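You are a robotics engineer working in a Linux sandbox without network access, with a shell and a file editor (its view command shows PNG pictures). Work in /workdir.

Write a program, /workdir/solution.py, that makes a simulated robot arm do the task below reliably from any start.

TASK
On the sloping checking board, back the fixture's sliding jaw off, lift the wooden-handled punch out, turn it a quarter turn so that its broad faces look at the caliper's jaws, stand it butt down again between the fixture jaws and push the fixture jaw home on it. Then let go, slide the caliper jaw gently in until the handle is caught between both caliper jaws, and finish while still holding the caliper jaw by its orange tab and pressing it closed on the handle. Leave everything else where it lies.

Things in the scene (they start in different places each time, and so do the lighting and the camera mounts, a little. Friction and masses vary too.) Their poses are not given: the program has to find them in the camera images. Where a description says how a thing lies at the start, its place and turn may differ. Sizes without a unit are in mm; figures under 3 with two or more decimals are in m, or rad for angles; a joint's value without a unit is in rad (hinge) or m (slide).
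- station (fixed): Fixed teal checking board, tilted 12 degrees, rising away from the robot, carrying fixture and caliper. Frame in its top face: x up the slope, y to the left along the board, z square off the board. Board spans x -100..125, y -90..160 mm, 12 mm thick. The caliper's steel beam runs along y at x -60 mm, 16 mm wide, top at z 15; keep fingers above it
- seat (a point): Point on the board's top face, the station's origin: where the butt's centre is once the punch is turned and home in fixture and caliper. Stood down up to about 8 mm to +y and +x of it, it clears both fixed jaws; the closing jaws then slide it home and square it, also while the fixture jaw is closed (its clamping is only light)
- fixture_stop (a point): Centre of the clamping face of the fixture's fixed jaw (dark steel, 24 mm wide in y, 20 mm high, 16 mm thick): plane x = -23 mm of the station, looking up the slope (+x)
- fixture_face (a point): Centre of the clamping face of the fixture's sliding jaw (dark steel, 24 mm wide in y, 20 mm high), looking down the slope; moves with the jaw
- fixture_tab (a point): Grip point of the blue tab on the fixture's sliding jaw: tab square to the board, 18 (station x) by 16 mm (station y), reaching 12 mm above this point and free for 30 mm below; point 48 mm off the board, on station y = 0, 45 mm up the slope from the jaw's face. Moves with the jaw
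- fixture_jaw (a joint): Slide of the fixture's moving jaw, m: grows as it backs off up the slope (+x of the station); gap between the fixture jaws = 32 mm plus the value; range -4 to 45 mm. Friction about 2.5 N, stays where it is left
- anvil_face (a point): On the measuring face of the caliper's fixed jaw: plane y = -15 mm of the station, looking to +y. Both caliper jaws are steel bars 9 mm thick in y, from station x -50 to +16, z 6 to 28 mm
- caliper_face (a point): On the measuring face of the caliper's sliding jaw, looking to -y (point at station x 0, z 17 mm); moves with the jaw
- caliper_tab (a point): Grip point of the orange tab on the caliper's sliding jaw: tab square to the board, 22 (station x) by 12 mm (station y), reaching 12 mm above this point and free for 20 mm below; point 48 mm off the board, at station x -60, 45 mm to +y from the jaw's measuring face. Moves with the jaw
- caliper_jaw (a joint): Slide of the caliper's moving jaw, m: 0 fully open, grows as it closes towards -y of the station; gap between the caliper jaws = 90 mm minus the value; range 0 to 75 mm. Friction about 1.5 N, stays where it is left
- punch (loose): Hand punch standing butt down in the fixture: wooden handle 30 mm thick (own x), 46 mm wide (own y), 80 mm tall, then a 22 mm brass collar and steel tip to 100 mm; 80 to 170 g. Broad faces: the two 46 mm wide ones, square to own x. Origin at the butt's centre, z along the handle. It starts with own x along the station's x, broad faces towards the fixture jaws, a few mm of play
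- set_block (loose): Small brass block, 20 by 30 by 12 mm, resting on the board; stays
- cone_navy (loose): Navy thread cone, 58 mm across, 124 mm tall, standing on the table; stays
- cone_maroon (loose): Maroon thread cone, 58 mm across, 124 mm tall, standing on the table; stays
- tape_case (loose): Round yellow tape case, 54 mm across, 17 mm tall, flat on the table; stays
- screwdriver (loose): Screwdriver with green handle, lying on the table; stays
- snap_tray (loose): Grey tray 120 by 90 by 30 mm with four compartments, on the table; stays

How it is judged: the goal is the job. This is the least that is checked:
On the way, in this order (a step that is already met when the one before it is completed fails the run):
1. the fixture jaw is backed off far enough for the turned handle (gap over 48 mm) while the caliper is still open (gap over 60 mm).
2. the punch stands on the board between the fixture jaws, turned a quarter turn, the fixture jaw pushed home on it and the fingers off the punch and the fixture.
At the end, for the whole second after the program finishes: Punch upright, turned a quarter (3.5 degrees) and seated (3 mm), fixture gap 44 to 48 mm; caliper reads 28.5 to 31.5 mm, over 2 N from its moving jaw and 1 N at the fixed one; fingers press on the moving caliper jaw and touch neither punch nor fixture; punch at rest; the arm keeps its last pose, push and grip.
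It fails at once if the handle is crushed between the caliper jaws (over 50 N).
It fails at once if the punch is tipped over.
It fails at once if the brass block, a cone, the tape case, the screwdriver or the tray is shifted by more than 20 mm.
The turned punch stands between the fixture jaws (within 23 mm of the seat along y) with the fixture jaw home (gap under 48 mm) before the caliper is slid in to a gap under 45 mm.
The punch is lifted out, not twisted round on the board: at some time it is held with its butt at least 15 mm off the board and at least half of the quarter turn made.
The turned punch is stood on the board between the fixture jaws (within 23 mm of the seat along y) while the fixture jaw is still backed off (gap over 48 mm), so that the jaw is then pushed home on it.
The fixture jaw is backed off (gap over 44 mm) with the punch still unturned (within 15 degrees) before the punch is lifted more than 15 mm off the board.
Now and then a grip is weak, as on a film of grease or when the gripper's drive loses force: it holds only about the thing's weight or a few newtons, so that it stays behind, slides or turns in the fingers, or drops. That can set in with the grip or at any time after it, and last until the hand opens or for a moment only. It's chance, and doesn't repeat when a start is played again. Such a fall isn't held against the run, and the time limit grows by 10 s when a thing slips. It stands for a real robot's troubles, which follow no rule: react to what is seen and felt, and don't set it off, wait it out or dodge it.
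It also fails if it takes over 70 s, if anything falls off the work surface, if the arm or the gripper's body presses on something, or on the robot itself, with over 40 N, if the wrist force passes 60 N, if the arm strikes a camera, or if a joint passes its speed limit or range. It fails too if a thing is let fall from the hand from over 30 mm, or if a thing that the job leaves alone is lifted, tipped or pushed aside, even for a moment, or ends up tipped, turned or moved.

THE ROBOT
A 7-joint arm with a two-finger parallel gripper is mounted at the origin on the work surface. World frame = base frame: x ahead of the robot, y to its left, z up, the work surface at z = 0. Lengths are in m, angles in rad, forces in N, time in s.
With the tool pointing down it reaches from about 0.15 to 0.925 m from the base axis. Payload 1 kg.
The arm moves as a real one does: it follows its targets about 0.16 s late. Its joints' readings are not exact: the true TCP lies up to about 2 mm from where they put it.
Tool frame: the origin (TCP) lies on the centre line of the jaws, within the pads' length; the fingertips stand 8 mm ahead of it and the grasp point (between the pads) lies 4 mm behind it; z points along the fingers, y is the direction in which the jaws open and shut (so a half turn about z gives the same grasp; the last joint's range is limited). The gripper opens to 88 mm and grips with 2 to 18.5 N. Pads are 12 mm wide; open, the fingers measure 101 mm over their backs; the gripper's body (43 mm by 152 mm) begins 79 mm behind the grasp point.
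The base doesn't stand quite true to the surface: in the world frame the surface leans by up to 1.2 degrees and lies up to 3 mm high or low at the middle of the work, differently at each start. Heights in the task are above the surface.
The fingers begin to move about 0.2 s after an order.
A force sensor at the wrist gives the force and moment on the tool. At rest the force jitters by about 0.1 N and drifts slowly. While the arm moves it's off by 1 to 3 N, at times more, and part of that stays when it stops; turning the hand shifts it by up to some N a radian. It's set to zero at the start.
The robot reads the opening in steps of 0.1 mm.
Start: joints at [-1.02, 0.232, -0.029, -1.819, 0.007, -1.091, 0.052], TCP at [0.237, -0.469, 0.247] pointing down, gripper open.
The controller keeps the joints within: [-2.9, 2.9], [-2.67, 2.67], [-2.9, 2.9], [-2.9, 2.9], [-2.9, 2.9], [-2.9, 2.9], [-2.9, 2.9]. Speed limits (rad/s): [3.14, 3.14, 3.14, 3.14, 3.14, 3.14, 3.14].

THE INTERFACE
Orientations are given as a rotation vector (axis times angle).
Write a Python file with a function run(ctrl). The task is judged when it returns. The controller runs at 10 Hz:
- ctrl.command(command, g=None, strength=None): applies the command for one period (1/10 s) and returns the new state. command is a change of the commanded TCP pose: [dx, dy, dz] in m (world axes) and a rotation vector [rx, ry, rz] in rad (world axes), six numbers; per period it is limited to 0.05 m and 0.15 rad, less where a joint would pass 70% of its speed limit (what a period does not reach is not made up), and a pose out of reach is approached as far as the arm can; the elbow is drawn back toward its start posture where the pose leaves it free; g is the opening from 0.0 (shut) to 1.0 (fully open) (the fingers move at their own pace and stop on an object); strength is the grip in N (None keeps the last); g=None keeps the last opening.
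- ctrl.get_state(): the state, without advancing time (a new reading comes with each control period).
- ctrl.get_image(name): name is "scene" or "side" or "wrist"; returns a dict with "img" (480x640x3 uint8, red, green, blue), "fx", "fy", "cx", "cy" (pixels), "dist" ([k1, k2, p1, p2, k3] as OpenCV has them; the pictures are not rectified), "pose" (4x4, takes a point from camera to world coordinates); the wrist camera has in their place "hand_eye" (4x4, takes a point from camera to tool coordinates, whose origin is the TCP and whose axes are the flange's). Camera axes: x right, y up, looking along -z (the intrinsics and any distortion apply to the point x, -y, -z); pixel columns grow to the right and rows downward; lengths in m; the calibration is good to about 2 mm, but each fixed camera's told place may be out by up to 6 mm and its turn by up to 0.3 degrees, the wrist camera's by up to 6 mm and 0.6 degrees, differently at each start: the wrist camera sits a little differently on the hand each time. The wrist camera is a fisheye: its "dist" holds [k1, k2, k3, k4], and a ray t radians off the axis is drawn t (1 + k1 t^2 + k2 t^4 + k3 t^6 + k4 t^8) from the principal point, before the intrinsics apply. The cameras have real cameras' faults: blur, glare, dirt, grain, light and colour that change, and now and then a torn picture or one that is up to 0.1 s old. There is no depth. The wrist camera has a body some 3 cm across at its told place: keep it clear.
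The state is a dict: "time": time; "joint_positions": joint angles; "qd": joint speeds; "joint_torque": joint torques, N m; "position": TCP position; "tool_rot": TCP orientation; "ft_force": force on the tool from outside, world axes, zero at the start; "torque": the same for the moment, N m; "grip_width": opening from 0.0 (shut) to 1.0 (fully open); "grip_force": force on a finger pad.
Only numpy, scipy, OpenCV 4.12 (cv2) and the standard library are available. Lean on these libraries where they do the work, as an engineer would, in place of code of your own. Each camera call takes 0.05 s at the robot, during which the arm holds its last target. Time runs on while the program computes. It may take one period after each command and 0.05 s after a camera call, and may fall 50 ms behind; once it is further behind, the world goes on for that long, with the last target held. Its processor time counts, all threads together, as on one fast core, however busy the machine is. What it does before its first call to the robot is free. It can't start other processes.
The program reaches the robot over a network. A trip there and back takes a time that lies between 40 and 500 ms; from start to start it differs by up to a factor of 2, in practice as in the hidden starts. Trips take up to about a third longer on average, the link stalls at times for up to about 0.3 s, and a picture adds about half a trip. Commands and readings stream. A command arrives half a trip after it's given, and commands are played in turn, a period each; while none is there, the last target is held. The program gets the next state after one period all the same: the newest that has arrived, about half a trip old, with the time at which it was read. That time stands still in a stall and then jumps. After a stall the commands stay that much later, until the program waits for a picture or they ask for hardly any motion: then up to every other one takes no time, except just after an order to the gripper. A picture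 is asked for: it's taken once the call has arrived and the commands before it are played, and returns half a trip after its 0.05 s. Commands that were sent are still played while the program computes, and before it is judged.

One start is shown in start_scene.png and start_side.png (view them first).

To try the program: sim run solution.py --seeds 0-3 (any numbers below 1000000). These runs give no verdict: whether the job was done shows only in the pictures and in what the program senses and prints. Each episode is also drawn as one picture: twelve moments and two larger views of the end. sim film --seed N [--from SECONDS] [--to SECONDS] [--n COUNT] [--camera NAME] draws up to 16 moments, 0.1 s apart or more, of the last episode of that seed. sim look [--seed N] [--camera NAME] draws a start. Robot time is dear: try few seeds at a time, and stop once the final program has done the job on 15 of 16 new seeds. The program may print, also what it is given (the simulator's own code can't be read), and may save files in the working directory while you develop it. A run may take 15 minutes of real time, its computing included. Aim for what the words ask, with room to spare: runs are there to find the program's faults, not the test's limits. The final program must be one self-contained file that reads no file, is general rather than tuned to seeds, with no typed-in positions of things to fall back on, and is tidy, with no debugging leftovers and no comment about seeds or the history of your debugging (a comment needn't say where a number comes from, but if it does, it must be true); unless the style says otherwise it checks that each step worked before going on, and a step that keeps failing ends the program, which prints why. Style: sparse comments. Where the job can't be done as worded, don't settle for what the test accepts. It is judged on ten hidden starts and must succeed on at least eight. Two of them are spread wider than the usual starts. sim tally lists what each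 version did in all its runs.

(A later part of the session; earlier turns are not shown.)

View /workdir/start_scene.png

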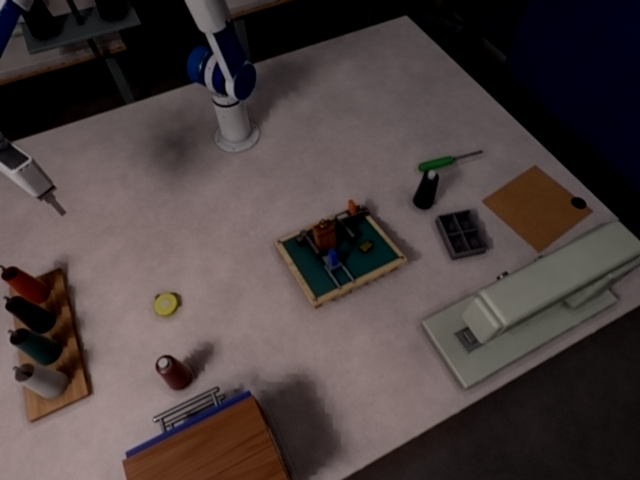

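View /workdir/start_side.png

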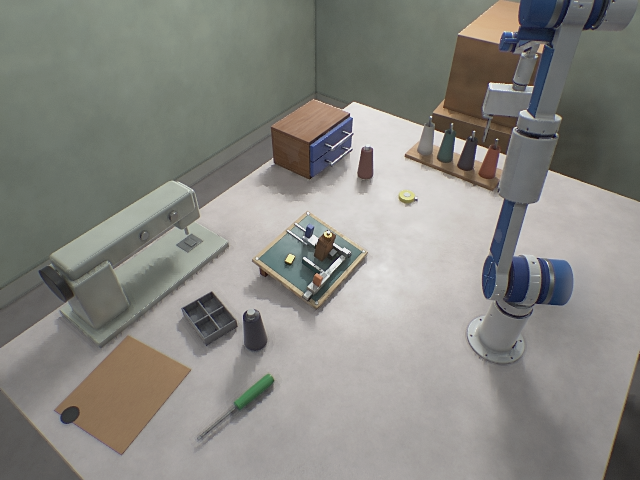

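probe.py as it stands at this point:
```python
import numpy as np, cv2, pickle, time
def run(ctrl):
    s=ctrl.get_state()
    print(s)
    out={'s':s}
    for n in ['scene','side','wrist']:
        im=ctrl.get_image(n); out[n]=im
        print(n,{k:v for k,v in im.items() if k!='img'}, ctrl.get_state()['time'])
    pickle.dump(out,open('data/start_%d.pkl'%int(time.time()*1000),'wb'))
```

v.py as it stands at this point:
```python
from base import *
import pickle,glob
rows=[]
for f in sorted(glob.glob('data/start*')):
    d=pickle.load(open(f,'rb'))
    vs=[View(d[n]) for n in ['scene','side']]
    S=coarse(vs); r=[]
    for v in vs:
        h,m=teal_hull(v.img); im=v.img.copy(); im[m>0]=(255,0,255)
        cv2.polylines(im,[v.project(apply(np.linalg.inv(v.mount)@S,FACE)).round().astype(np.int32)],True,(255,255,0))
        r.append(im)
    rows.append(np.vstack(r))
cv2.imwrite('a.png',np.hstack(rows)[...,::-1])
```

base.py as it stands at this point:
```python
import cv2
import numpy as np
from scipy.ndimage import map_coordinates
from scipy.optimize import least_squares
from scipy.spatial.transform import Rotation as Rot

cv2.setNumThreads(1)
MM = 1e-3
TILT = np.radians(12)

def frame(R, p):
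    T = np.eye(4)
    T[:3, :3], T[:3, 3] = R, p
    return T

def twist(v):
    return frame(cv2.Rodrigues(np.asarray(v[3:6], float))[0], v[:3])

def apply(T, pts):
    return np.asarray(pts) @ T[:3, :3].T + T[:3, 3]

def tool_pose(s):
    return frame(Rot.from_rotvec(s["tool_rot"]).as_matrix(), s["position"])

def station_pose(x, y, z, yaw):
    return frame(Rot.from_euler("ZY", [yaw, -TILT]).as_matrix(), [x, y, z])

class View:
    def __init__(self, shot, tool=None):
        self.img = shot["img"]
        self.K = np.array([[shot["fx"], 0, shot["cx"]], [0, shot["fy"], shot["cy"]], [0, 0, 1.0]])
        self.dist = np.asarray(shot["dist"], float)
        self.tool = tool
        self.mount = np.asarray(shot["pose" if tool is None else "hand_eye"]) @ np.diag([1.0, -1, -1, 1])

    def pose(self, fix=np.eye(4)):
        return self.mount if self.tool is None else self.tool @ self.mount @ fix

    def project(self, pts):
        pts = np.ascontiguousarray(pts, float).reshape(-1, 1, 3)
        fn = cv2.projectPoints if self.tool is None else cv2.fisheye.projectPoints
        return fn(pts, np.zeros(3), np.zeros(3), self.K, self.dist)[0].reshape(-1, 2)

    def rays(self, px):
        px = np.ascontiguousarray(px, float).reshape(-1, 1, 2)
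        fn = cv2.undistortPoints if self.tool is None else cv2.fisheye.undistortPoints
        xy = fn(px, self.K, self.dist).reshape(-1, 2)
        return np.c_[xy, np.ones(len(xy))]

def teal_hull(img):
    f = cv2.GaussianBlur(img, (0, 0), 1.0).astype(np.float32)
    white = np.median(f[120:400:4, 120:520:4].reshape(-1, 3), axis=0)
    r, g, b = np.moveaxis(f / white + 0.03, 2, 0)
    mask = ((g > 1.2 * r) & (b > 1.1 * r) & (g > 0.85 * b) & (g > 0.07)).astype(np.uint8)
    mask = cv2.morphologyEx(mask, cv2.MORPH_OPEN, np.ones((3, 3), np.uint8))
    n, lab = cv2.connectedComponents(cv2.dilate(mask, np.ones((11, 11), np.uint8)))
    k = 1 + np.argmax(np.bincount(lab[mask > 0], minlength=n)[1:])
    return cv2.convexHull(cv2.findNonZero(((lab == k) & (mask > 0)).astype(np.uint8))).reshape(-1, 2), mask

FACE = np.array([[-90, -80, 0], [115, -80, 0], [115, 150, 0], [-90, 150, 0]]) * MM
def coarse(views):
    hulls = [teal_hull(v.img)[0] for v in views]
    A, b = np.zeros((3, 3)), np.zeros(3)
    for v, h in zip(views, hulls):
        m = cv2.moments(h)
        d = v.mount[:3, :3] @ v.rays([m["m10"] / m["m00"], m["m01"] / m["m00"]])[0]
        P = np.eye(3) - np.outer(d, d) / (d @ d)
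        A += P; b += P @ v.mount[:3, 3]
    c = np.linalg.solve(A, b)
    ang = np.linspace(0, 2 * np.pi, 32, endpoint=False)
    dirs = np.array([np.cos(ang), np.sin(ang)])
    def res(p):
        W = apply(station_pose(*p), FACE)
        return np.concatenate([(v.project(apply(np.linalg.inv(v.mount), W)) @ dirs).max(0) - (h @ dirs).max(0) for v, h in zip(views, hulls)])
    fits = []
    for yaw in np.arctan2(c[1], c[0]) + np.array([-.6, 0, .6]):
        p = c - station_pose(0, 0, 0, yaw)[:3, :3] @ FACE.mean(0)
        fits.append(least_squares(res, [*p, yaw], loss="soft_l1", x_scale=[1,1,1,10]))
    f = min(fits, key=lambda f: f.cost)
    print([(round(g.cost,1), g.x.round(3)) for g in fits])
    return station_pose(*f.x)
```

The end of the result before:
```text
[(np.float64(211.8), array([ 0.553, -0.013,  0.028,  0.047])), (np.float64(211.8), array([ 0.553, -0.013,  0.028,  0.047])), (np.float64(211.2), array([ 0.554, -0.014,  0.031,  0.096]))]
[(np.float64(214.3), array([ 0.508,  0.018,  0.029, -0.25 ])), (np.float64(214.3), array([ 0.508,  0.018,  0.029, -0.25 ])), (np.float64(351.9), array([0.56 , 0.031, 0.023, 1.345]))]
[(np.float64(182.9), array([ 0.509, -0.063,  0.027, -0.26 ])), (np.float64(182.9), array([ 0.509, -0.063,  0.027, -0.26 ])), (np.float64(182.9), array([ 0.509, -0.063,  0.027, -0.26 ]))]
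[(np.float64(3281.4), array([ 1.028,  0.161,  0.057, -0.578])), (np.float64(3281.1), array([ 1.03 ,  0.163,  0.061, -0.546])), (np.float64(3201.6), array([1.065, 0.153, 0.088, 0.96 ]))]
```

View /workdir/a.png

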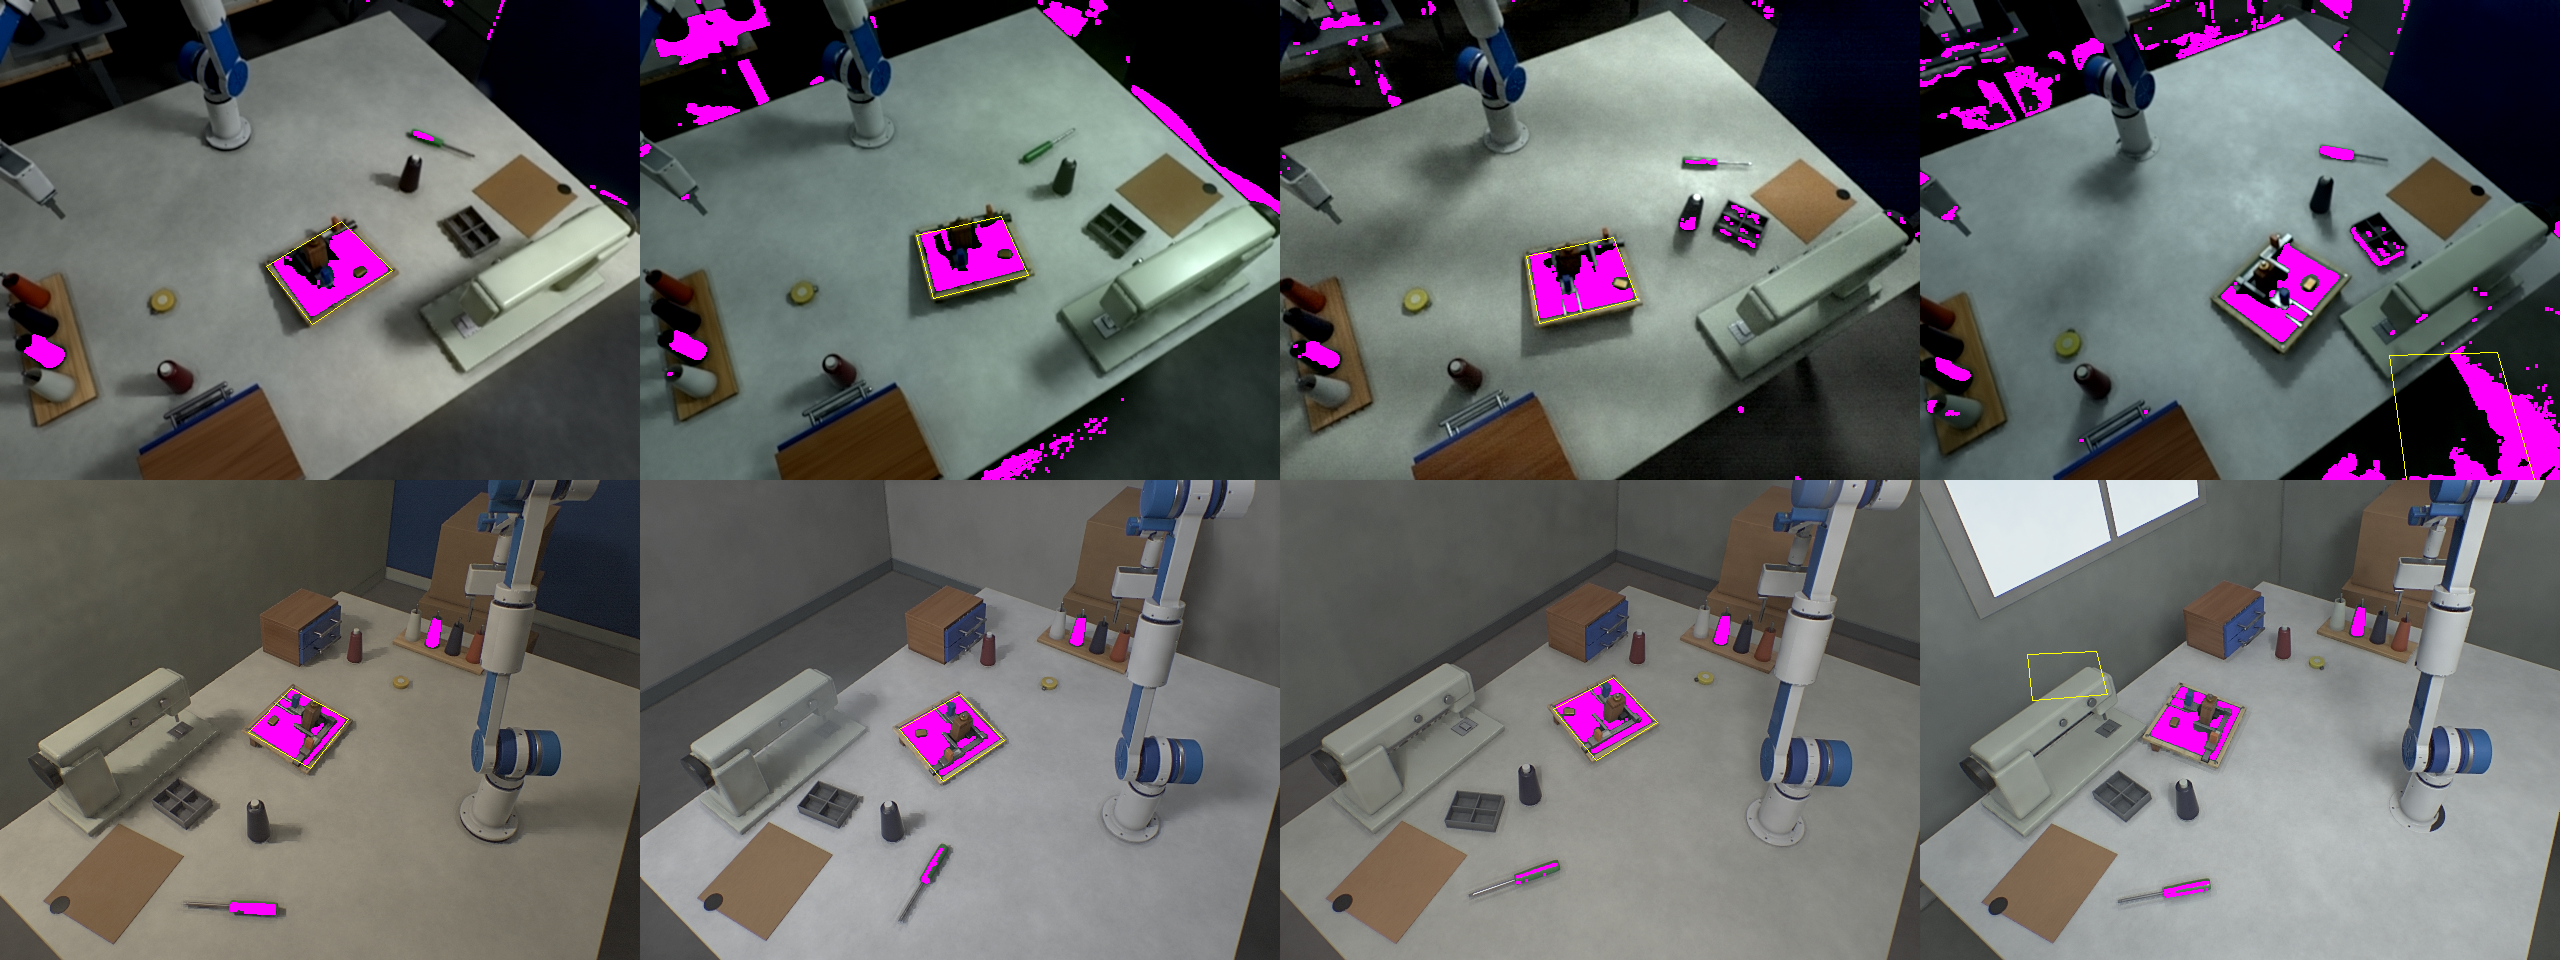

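```bash
cd /workdir; python3 - <<'E'
s=open('base.py').read()
i=s.index('def teal_hull'); j=s.index('    A, b = np.zeros')
s=s[:i]+'''def teal_mask(img):
    f = cv2.GaussianBlur(img, (0, 0), 1.0).astype(np.float32)
    white = np.median(f[120:400:4, 120:520:4].reshape(-1, 3), axis=0)
    r, g, b = np.moveaxis(f / white + 0.03, 2, 0)
    mask = ((g > 1.2 * r) & (b > 1.1 * r) & (g > 0.85 * b) & (g > 0.07)).astype(np.uint8)
    return cv2.morphologyEx(mask, cv2.MORPH_OPEN, np.ones((3, 3), np.uint8))

FACE = np.array([[-86, -76, 0], [111, -76, 0], [111, 146, 0], [-86, 146, 0]]) * MM
def coarse(views):
    grid = np.stack(np.meshgrid(np.arange(0.15, 0.9, 0.01), np.arange(-0.5, 0.5, 0.01), [0.04], indexing="ij"), -1)[:, :, 0]
    masks = [teal_mask(v.img) for v in views]
    pix = [v.project(apply(np.linalg.inv(v.mount), grid.reshape(-1, 3))) for v in views]
    both = np.prod([map_coordinates(m, p.T[::-1], order=0) for m, p in zip(masks, pix)], 0)
    k = np.argmax(cv2.GaussianBlur(both.reshape(grid.shape[:2]).astype(np.float32), (0, 0), 6))
    hulls = []
    for m, p in zip(masks, pix):
        n, lab = cv2.connectedComponents(cv2.dilate(m, np.ones((9, 9), np.uint8)))
        near = cv2.circle(np.zeros_like(m), tuple(int(c) for c in p[k]), 35, 1, -1)
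        keep = np.isin(lab, np.unique(lab[(near & m) > 0])) & (m > 0)
        hulls.append(cv2.convexHull(cv2.findNonZero(keep.astype(np.uint8))).reshape(-1, 2))
'''+s[j:]
s+='''

class Arm:
    def __init__(self, ctrl):
        self.ctrl = ctrl
        self.s = ctrl.get_state()
        self.cmd = tool_pose(self.s)
        self.log=[]
    def send(self, T, g=None, strength=None):
        d = np.r_[T[:3, 3] - self.cmd[:3, 3], Rot.from_matrix(T[:3, :3] @ self.cmd[:3, :3].T).as_rotvec()]
        self.s = self.ctrl.command(d, g, strength)
        self.cmd = T.copy()
        self.log.append((self.cmd,self.s))
    def wait(self, n, **kw):
        for _ in range(n): self.send(self.cmd, **kw)
    def move(self, T, v=0.3, w=1.0, **kw):
        T0 = self.cmd
        dp = T[:3, 3] - T0[:3, 3]
        dr = Rot.from_matrix(T[:3, :3] @ T0[:3, :3].T).as_rotvec()
        n = int(np.ceil(10*max(np.linalg.norm(dp) / v, np.linalg.norm(dr) / w)))+1
        prof=np.convolve(np.ones(n),np.ones(3)); prof=np.cumsum(prof)/prof.sum()
        for u in prof:
            self.send(frame(Rot.from_rotvec(dr*u).as_matrix() @ T0[:3, :3], T0[:3, 3]+dp*u), **kw)

def hand(S, p, yaw=0, tilt=0):
    return S @ frame(Rot.from_euler("ZYX", [yaw, tilt, 180], degrees=True).as_matrix(), np.array(p) * MM)
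'''
open('base.py','w').write(s)
E
cat > tail.py <<'E'
import pickle
def run(ctrl):
    a=Arm(ctrl)
    shots=[ctrl.get_image(n) for n in ['scene','side']]
    S=coarse([View(s) for s in shots])
    out={'fixed':shots,'S':S,'views':[]}
    for p,yaw,tilt in [((10,20,200),-90,0),((10,20,150),-90,0),((10,30,160),0,0),((-40,30,160),0,-20),((10,30,160),90,0),((55,0,130),90,0)]:
        a.move(hand(S,p,yaw,tilt))
        a.wait(6)
        im=ctrl.get_image('wrist'); s=ctrl.get_state()
        out['views'].append((im,s))
        print(round(s['time'],2),(s['position']-a.cmd[:3,3]).round(4),Rot.from_matrix(tool_pose(s)[:3,:3]@a.cmd[:3,:3].T).as_rotvec().round(4),s['joint_positions'].round(2),s['ft_force'].round(2))
    out['log']=a.log
    pickle.dump(out,open('data/v_%d.pkl'%int(S[0,3]*1e4),'wb'))
E
cat base.py tail.py > probe.py; sim run probe.py --seeds 0-3; ls data
cat > v.py <<'E'
import pickle,glob,cv2,numpy as np
rows=[]
for f in sorted(glob.glob('data/v_*')):
    d=pickle.load(open(f,'rb'))
    rows.append(np.hstack([d['views'][i][0]['img'] for i in [1,2,4]]))
cv2.imwrite('a.png',np.vstack(rows)[...,::-1])
E
python3 v.py
```

View /workdir/a.png

```text
seed 0: ran (13.65 s)
  peaks (forces smoothed over 0.04 s; joint_speed as a share of its limit): {'wrist_N': 0.43, 'joint_speed': 0.62}
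  printed:
    [(np.float64(89.4), array([ 0.509, -0.062,  0.032, -0.294])), (np.float64(89.4), array([ 0.509, -0.062,  0.032, -0.294])), (np.float64(89.4), array([ 0.509, -0.062,  0.032, -0.294]))]
    2.98 [ 0.     -0.0008  0.0004] [-0.0014  0.0005 -0.0009] [-0.17  0.05  0.22 -2.09 -0.11 -0.8   1.98] [ 0.88 -0.49  0.15]
    4.21 [-0.0001 -0.0005  0.0003] [-0.0012  0.0007 -0.0003] [-0.08  0.15  0.11 -2.12 -0.13 -0.68  1.99] [ 0.71 -0.45  0.09]
    6.83 [ 0.0003 -0.0005  0.001 ] [-0.0005 -0.0025 -0.    ] [-0.04  0.13  0.1  -2.11 -0.13 -0.71  0.44] [-1.26  0.06 -0.15]
    8.25 [ 0.0003 -0.0006  0.0005] [-0.0004 -0.0014 -0.0002] [ 0.17 -0.01 -0.01 -2.46 -0.91 -0.3   1.28] [-0.62 -0.35 -0.3 ]
    11.02 [ 0.0001 -0.0005  0.0004] [ 0.001  -0.0005  0.0004] [ 0.06  0.15 -0.01 -2.09 -0.1  -0.71 -1.16] [-1.27 -1.95 -0.18]
    12.33 [ 0.0001 -0.0009  0.0005] [ 0.0011 -0.0006 -0.0004] [-0.01  0.25 -0.04 -2.01 -0.06 -0.68 -1.28] [-1.06 -1.62 -0.01]
seed 1: ran (14.22 s)
  peaks (forces smoothed over 0.04 s; joint_speed as a share of its limit): {'wrist_N': 0.54, 'joint_speed': 0.31}
  printed:
    [(np.float64(99.2), array([0.626, 0.041, 0.027, 0.286])), (np.float64(99.2), array([0.626, 0.041, 0.027, 0.286])), (np.float64(99.2), array([0.626, 0.041, 0.027, 0.286]))]
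    3.42 [ 0.0001 -0.0008  0.0008] [-0.0018 -0.0004 -0.001 ] [-0.05  0.25  0.21 -1.86 -0.03 -0.83  1.45] [-0.2   0.28  0.13]
    4.68 [-0.     -0.0005  0.0006] [-0.0019 -0.0002 -0.0004] [ 0.02  0.32  0.13 -1.88 -0.02 -0.73  1.44] [-0.12  0.17 -0.14]
    7.33 [ 0.0002 -0.0005  0.0014] [ 0.0003 -0.003  -0.    ] [-0.05  0.3   0.23 -1.9  -0.06 -0.75 -0.08] [0.04 1.08 0.19]
    8.78 [-0.0004 -0.0007  0.0008] [ 0.0001 -0.0021 -0.0002] [-0.1   0.14  0.21 -2.21  0.29 -0.25 -0.45] [-0.24  1.12  0.28]
    11.53 [ 0.0002 -0.0005  0.0007] [0.0016 0.0004 0.0004] [-0.04  0.3   0.23 -1.89 -0.06 -0.75 -1.65] [-1.02  1.51 -0.31]
    12.88 [ 0.0002 -0.0005  0.0008] [0.0016 0.0003 0.0004] [-0.01  0.42  0.15 -1.77 -0.04 -0.76 -1.71] [-0.96  1.54  0.29]
seed 2: ran (14.12 s)
  peaks (forces smoothed over 0.04 s; joint_speed as a share of its limit): {'wrist_N': 0.45, 'joint_speed': 0.59}
  printed:
    [(np.float64(118.5), array([ 0.508,  0.021,  0.035, -0.256])), (np.float64(118.5), array([ 0.508,  0.021,  0.035, -0.256])), (np.float64(436.8), array([0.544, 0.017, 0.036, 0.709]))]
    3.3 [-0.0001 -0.0004  0.0004] [-0.0011  0.0003 -0.0009] [-0.06  0.04  0.3  -2.1  -0.15 -0.82  2.15] [-0.02 -0.44 -0.1 ]
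    4.56 [-0.0002 -0.0002  0.0003] [-0.001   0.0005 -0.0003] [ 0.06  0.14  0.16 -2.12 -0.18 -0.7   2.17] [ 0.07 -0.2   0.39]
    7.2 [-0.     -0.0001  0.0008] [-0.0003 -0.0017 -0.    ] [ 0.13  0.13  0.11 -2.1  -0.17 -0.73  0.61] [ 0.09 -0.11  0.24]
    8.66 [-0.0001 -0.0003  0.0007] [-0.0001 -0.0014 -0.0003] [ 0.39  0.   -0.01 -2.43 -0.95 -0.4   1.48] [ 0.07  0.05 -0.03]
    11.44 [-0.0001 -0.0002  0.0004] [ 0.0008 -0.0004  0.0002] [ 0.24  0.15 -0.01 -2.08 -0.14 -0.73 -0.99] [-0.43 -0.06 -0.08]
    12.8 [-0.0001 -0.0004  0.0004] [ 0.0009 -0.0005 -0.0003] [ 0.17  0.24 -0.05 -2.02 -0.1  -0.69 -1.12] [-0.15  0.53 -0.03]
seed 3: ran (13.83 s)
  peaks (forces smoothed over 0.04 s; joint_speed as a share of its limit): {'wrist_N': 0.46, 'joint_speed': 0.47}
  printed:
    [(np.float64(115.2), array([ 0.552, -0.011,  0.034,  0.047])), (np.float64(115.2), array([ 0.552, -0.011,  0.034,  0.047])), (np.float64(115.2), array([ 0.552, -0.011,  0.034,  0.047]))]
    3.13 [-0.     -0.0006  0.0007] [-0.0016  0.0001 -0.001 ] [-0.12  0.11  0.22 -2.02 -0.05 -0.81  1.65] [-0.15 -0.35 -0.39]
    4.34 [-0.0002 -0.0004  0.0006] [-0.0016  0.0003 -0.0004] [-0.03  0.2   0.12 -2.04 -0.05 -0.7   1.65] [-0.21 -0.14 -0.1 ]
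    6.97 [ 0.0001 -0.0004  0.0015] [-0.0001 -0.0029 -0.0001] [-0.03  0.18  0.15 -2.04 -0.06 -0.72  0.1 ] [-0.26  0.16 -0.12]
    8.4 [ 0.     -0.0005  0.0012] [ 0.     -0.0023 -0.0003] [ 0.12  0.02  0.   -2.37 -0.19 -0.2   0.25] [-0.32 -0.36 -0.21]
    11.19 [ 0.0001 -0.0004  0.0007] [ 0.0013 -0.0001  0.0004] [ 0.04  0.19  0.07 -2.03 -0.03 -0.72 -1.49] [-0.41 -0.11 -0.18]
    12.52 [ 0.0001 -0.0006  0.0008] [ 0.0015 -0.0002 -0.0001] [ 0.01  0.3   0.03 -1.92 -0.01 -0.7  -1.58] [-0.39 -0.52 -0.45]
seed 0 drawn, picture: /workdir/pics/film_8_0.png
seed 1 drawn, picture: /workdir/pics/film_8_1.png
seed 2 drawn, picture: /workdir/pics/film_8_2.png
seed 3 drawn, picture: /workdir/pics/film_8_3.png
4 run
start_1799219062138.pkl
start_1799219062214.pkl
start_1799219062409.pkl
start_1799219062444.pkl
v_5083.pkl
v_5089.pkl
v_5522.pkl
v_6256.pkl
```

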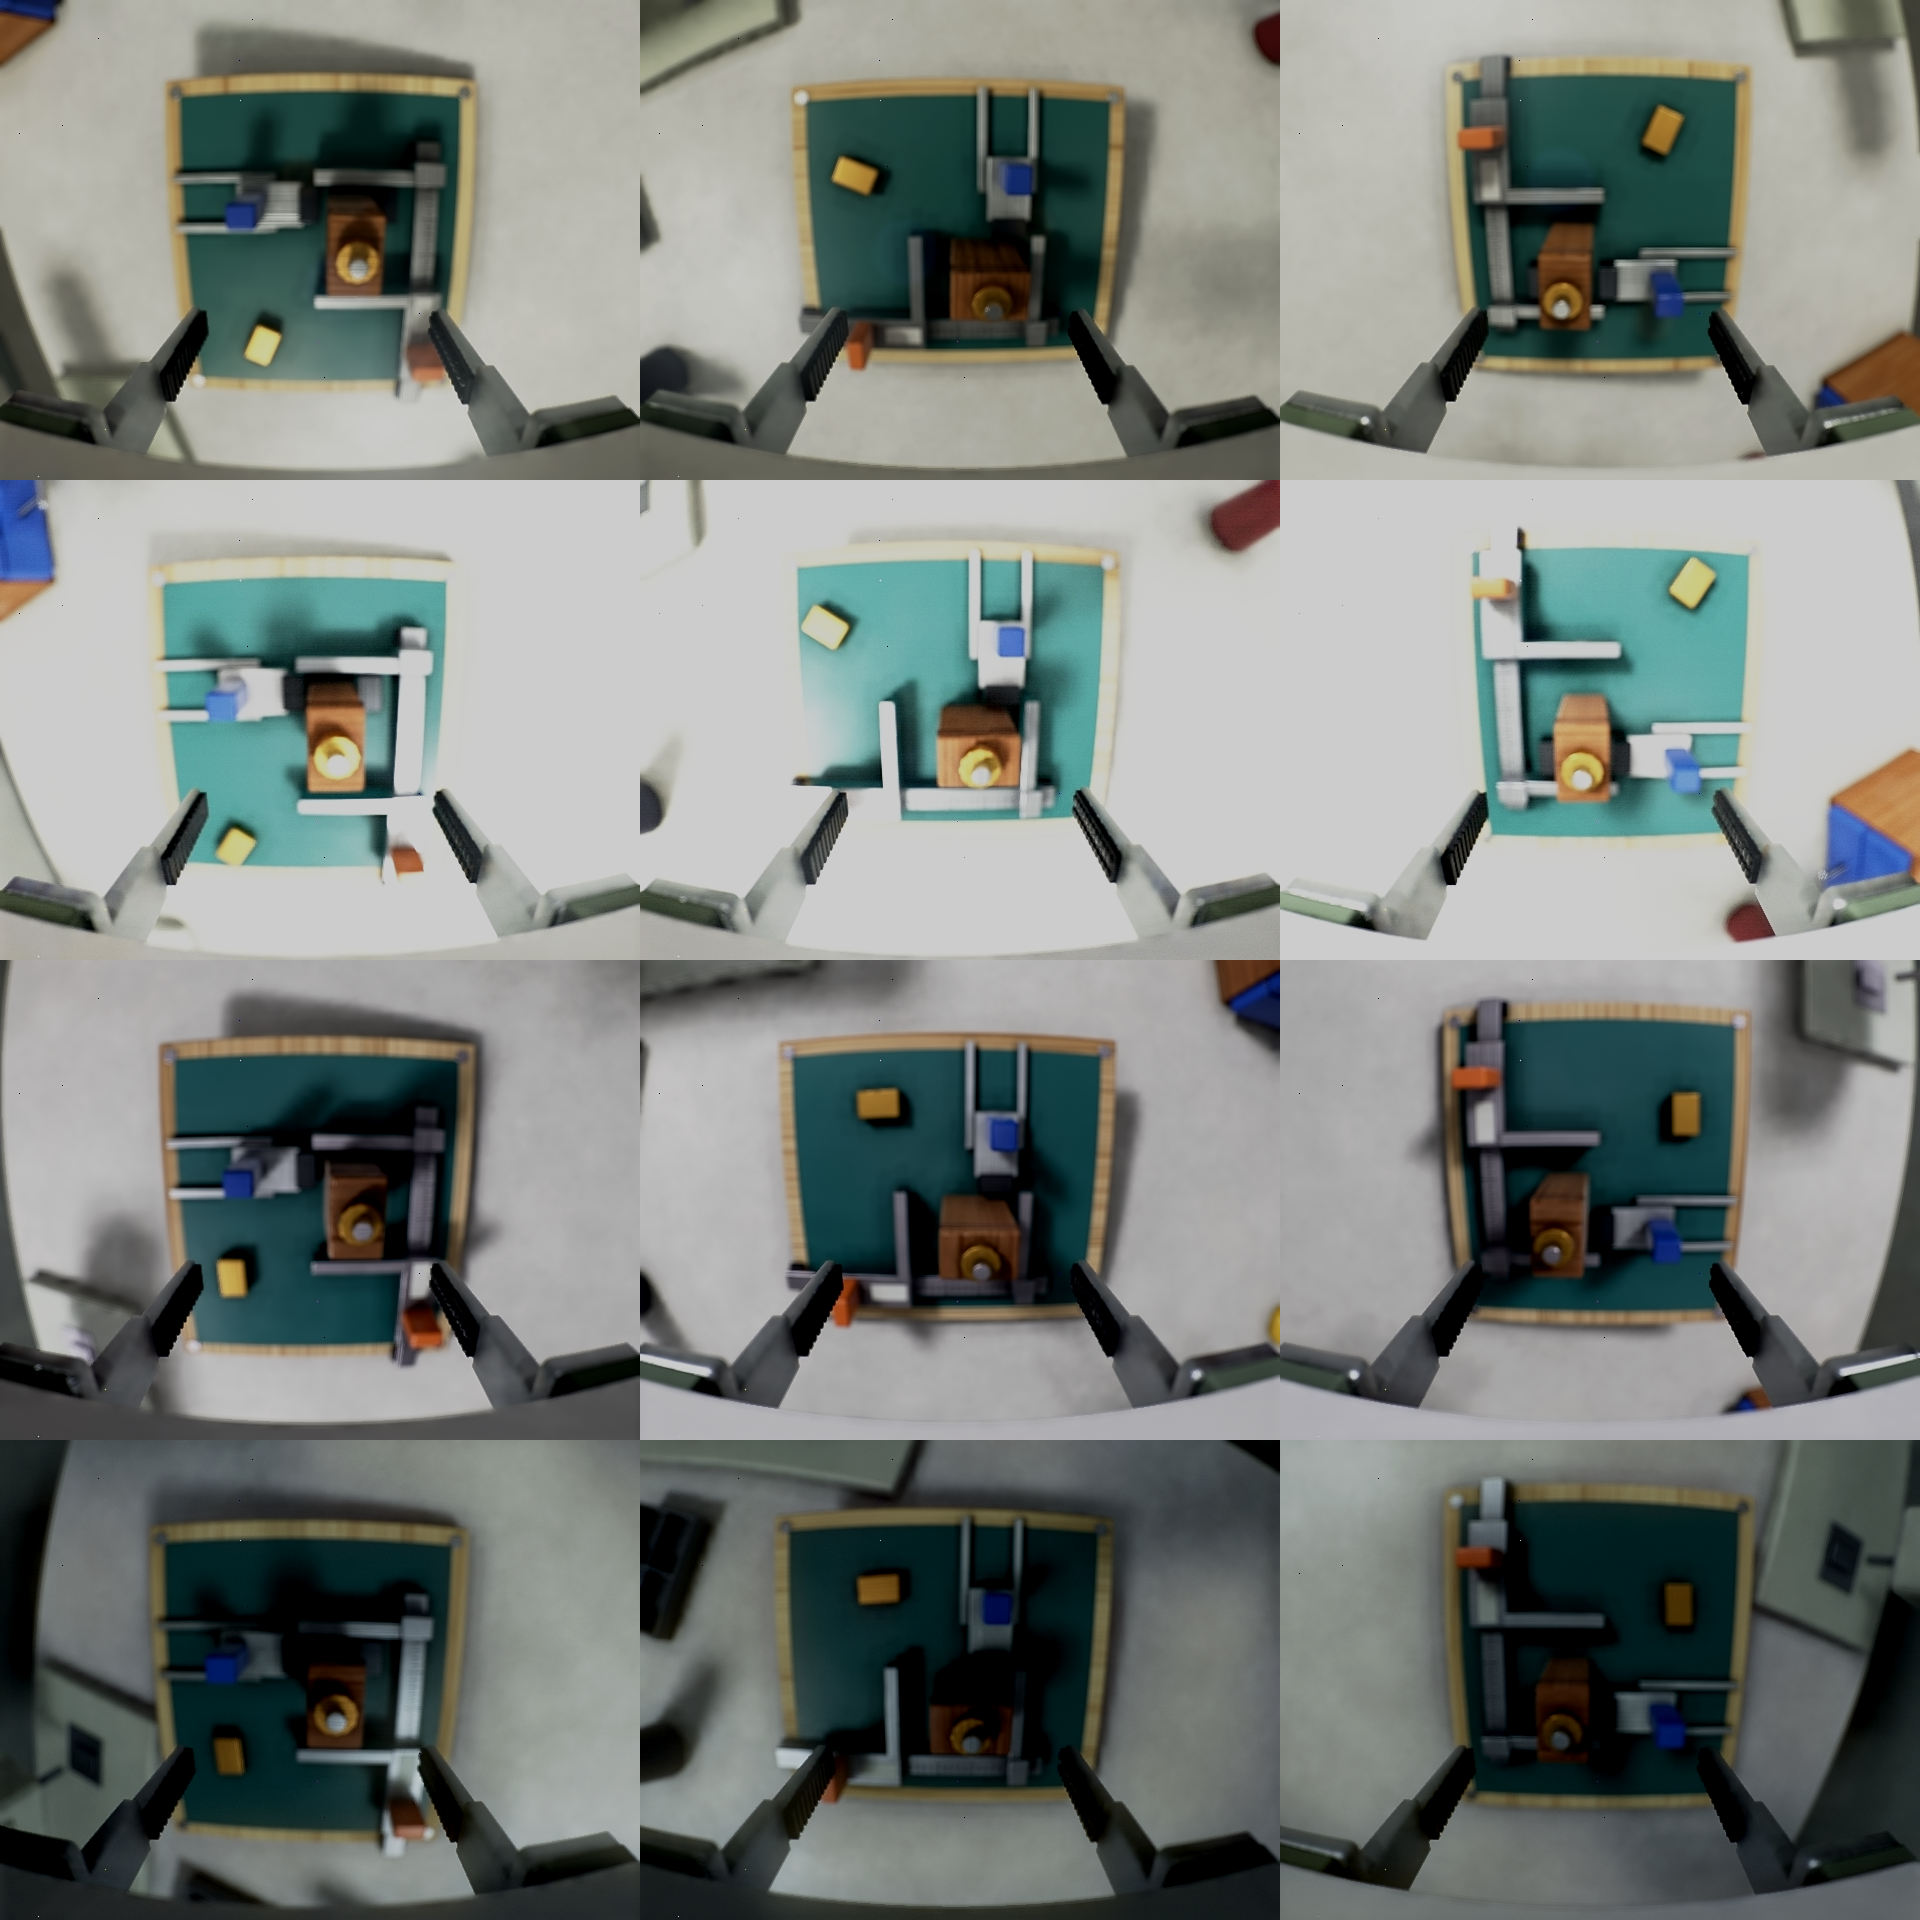

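```bash
cd /workdir; cat > fit1.py <<'E'
from base import *
import pickle,glob
np.set_printoptions(suppress=True,precision=2,linewidth=170)
def rect(x0,x1,y0,y1,z,n=24):
    c=np.array([[x0,y0,z],[x1,y0,z],[x1,y1,z],[x0,y1,z]],float)
    P=[];N=[]
    for i in range(4):
        a,b=c[i],c[(i+1)%4]; t=(b-a)/np.linalg.norm(b-a)
        for u in np.linspace(.06,.94,n): P.append(a+u*(b-a)); N.append([t[1],-t[0],0])
    return np.array(P)*MM,np.array(N)
def search(v,T,P,N,ch,r):
    p=v.project(apply(T,P)); t=v.project(apply(T,P+np.cross([0,0,1],N)*MM))-p
    q=v.project(apply(T,P+N*MM))-p
    t/=np.linalg.norm(t,axis=1)[:,None]; n=t[:,::-1]*[1,-1]; n*=np.sign((n*q).sum(1))[:,None]
    s=np.arange(-r,r+.1,.5)
    xy=p[:,None,None]+s[None,:,None,None]*n[:,None,None]+np.arange(-2,3)[None,None,:,None]*t[:,None,None]
    prof=map_coordinates(ch,[xy[...,1],xy[...,0]],order=1,mode='nearest').mean(2)
    g=np.gradient(prof,axis=1); k=g[:,1:-1].argmax(1)+1; i=np.arange(len(p))
    a,b,c=g[i,k-1],g[i,k],g[i,k+1]
    off=s[k]+.25*(a-c)/np.minimum(a-2*b+c,-1e-6)
    ok=(b>0.3*np.median(b))&(k>1)&(k<len(s)-2)
    return p+n*off[:,None],n,ok
def fit(views,S0,free=False):
    P,N=rect(-88,113,-78,148,0)
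    chs=[cv2.GaussianBlur(v.img[...,0].astype(np.float32),(0,0),1) for v in views]
    x=np.zeros(14)
    def geo(x): return S0@twist(x[:6]*MM),twist(x[6:12]*MM),P+N*x[12]*MM+N*[1,0,0]*x[13]*MM
    for r in [20,12,6,4]:
        S,F,Q=geo(x)
        obs=[search(v,np.linalg.inv(v.pose(F))@S,Q,N,c,r) for v,c in zip(views,chs)]
        def res(x):
            S,F,Q=geo(x)
            return np.concatenate([((v.project(apply(np.linalg.inv(v.pose(F))@S,Q))-o)*n).sum(1)*ok for v,(o,n,ok) in zip(views,obs)]+[x[6:9]/4,x[9:12]/7])
        f=least_squares(res,x,loss='cauchy',f_scale=r/8,max_nfev=15); x=f.x
    print(x, np.median(abs(f.fun)))
    return geo(x)[:2]
def ortho(v,S,F,z,box=(-110,135,-100,170),k=3):
    X,Y=np.meshgrid(np.arange(box[1],box[0],-1/k),np.arange(box[3],box[2],-1/k),indexing='ij')
    p=v.project(apply(np.linalg.inv(v.pose(F))@S,np.c_[X.ravel(),Y.ravel(),np.full(X.size,z)]*MM)).reshape(*X.shape,2).astype(np.float32)
    return cv2.remap(v.img,p[...,0],p[...,1],cv2.INTER_CUBIC)
if __name__=='__main__':
  out=[]
  for f in sorted(glob.glob('data/v_*')):
    d=pickle.load(open(f,'rb'))
    vs=[View(im,tool_pose(s)) for im,s in d['views']]
    S,F=fit(vs,d['S'])
    for sub in [[1,2,4],[0,1,2],[0,2],[0,2,3],[2,4]]: fit([vs[i] for i in sub],d['S'])
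    print(S[:3,3]*1000,Rot.from_matrix(S[:3,:3]).as_euler('ZYX',degrees=True))
    out.append((vs,S,F))
  pickle.dump(out,open('fit1.pkl','wb'))
  cv2.imwrite('a.png',np.vstack([np.hstack([ortho(vs[i],S,F,0) for i in [1,2,4]]) for vs,S,F in out[::2]])[...,::-1])
E
python3 fit1.py
```

View /workdir/a.png

```text
[ -2.53  -4.18   0.55  17.     3.08  11.17  -0.54  -5.23  -1.15   0.23  -3.14 -12.07  -1.47  -0.05] 0.15255356383026247
[-2.84 -4.1   0.29 17.13  3.72  0.66 -0.43 -6.28 -0.12 -2.7  -3.53 -1.74 -1.71 -0.05] 0.11015651599622597
[-2.96 -3.96 -0.79 13.77  0.09 -1.1   0.4  -5.6  -0.16  0.43 -6.09 -0.54 -1.25 -0.04] 0.1260639411054354
[-2.93 -4.1   3.4  18.75  1.88 -0.35 -0.75 -5.13 -0.19 -1.2  -3.11 -0.32 -2.7   0.16] 0.11032064907343608
[ -4.    -3.44   0.76  19.8   12.7  -52.18   0.67  -7.89  -0.7   -6.72  -9.6   51.36  -1.58  -0.19] 0.15095600528473008
[-2.88 -4.35 22.83 22.4   4.97 -1.07  0.53 -0.25 -0.07 -1.26 -7.03 -0.49 -9.57  0.71] 0.11742154894080484
[504.8   17.41  35.15] [-14.03 -11.83   0.84]
[ 7.98  0.39  3.24  8.73  7.35  2.64 -2.18 -3.57  1.39  5.15  5.17 -0.02 -2.16  0.29] 0.16633558774285398
[ 7.99  0.33  4.16  9.65  7.13  2.57 -2.33 -4.76 -0.16  0.71  5.98  0.27 -1.84  0.2 ] 0.11042838160355278
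[ 7.61  1.03  6.64 -6.08 -0.42  0.44 -0.91 -0.85 -0.2  10.56  1.87  0.55 -2.29 -0.  ] 0.06891842307869203
[ 7.51  0.49 10.5   3.59 -1.75  1.15 -0.3  -0.78 -0.19  8.39  0.11  0.09 -3.86  0.46] 0.07841916377414766
[  6.55   0.55   3.38  10.4   13.55 -65.3   -0.31  -5.95   1.36  -1.    -3.27  67.66  -2.15   0.17] 0.10472492010655815
[ 7.43  0.04 26.36  6.95 10.37  1.66 -0.73 -0.39 -0.1  -2.38  1.1   0.42 -9.71  1.08] 0.11161499741396522
[515.9  -63.6   37.19] [-16.68 -11.58   0.47]
[ -2.95   2.45  -1.06   8.77 -22.29   2.2   -0.57  -2.05   5.63   1.96   4.33  -4.02  -1.77   0.23] 0.21947011479569362
[ -2.92   2.33   6.87   9.51 -19.04  -1.24  -0.02  -1.67  -0.17  -3.14   3.15  -1.21  -2.35   0.12] 0.1252970771283307
[ -3.24   2.73   4.5   -0.08 -27.69  -3.53   1.51   0.32   0.1    5.08  -1.21  -0.53  -1.51   0.14] 0.15890595119384032
[ -3.2    2.11  11.13  12.89 -19.54  -2.47  -0.35  -0.03  -0.01  -0.1    3.72   0.57  -3.93   0.78] 0.13530132087253255
[ -3.96   2.57   0.52  15.72 -11.83 -45.9   -0.32  -4.2    8.86  -4.     1.09  44.97  -3.48   0.68] 0.15743268561572
[ -2.99   2.09   9.99  16.36 -14.3   -2.99   0.69  -0.12  -0.03  -0.76   0.41  -0.02  -3.47   0.11] 0.08545521371686991
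[549.46  -8.76  32.8 ] [  2.83 -13.28   0.48]
[  2.02   3.12   4.33   3.21  20.57 -14.25   4.17  -4.21   3.24   1.83   0.76  -0.92  -1.52   0.21] 0.26988025729727416
[  1.84   2.88  12.02   5.11  22.37 -17.82   4.53  -4.28  -0.32  -4.6   -0.04   1.52  -2.85   0.25] 0.22431551711275982
[  2.18   4.03   9.62 -12.36  28.12 -14.27   1.51  -2.11  -0.26   3.88   8.91   0.06  -1.48  -0.26] 0.20650259509052699
[  2.17   3.24  15.78   2.93  19.86 -16.11   4.08  -3.42  -0.24  -3.53   0.37  -0.1   -4.02   0.48] 0.15513429519668293
[  1.97   3.75   4.06   9.57  39.4  -62.74   3.42  -9.88   4.43 -13.89   0.07  48.06  -1.7    0.1 ] 0.1828566464688493
[  1.84   2.29  20.66  15.9   23.2  -17.91   5.18  -0.54  -0.14   0.45  -2.07  -0.57  -5.9    0.39] 0.1986936721341933
[625.78  44.    31.96] [ 15.54 -10.82   0.35]
```

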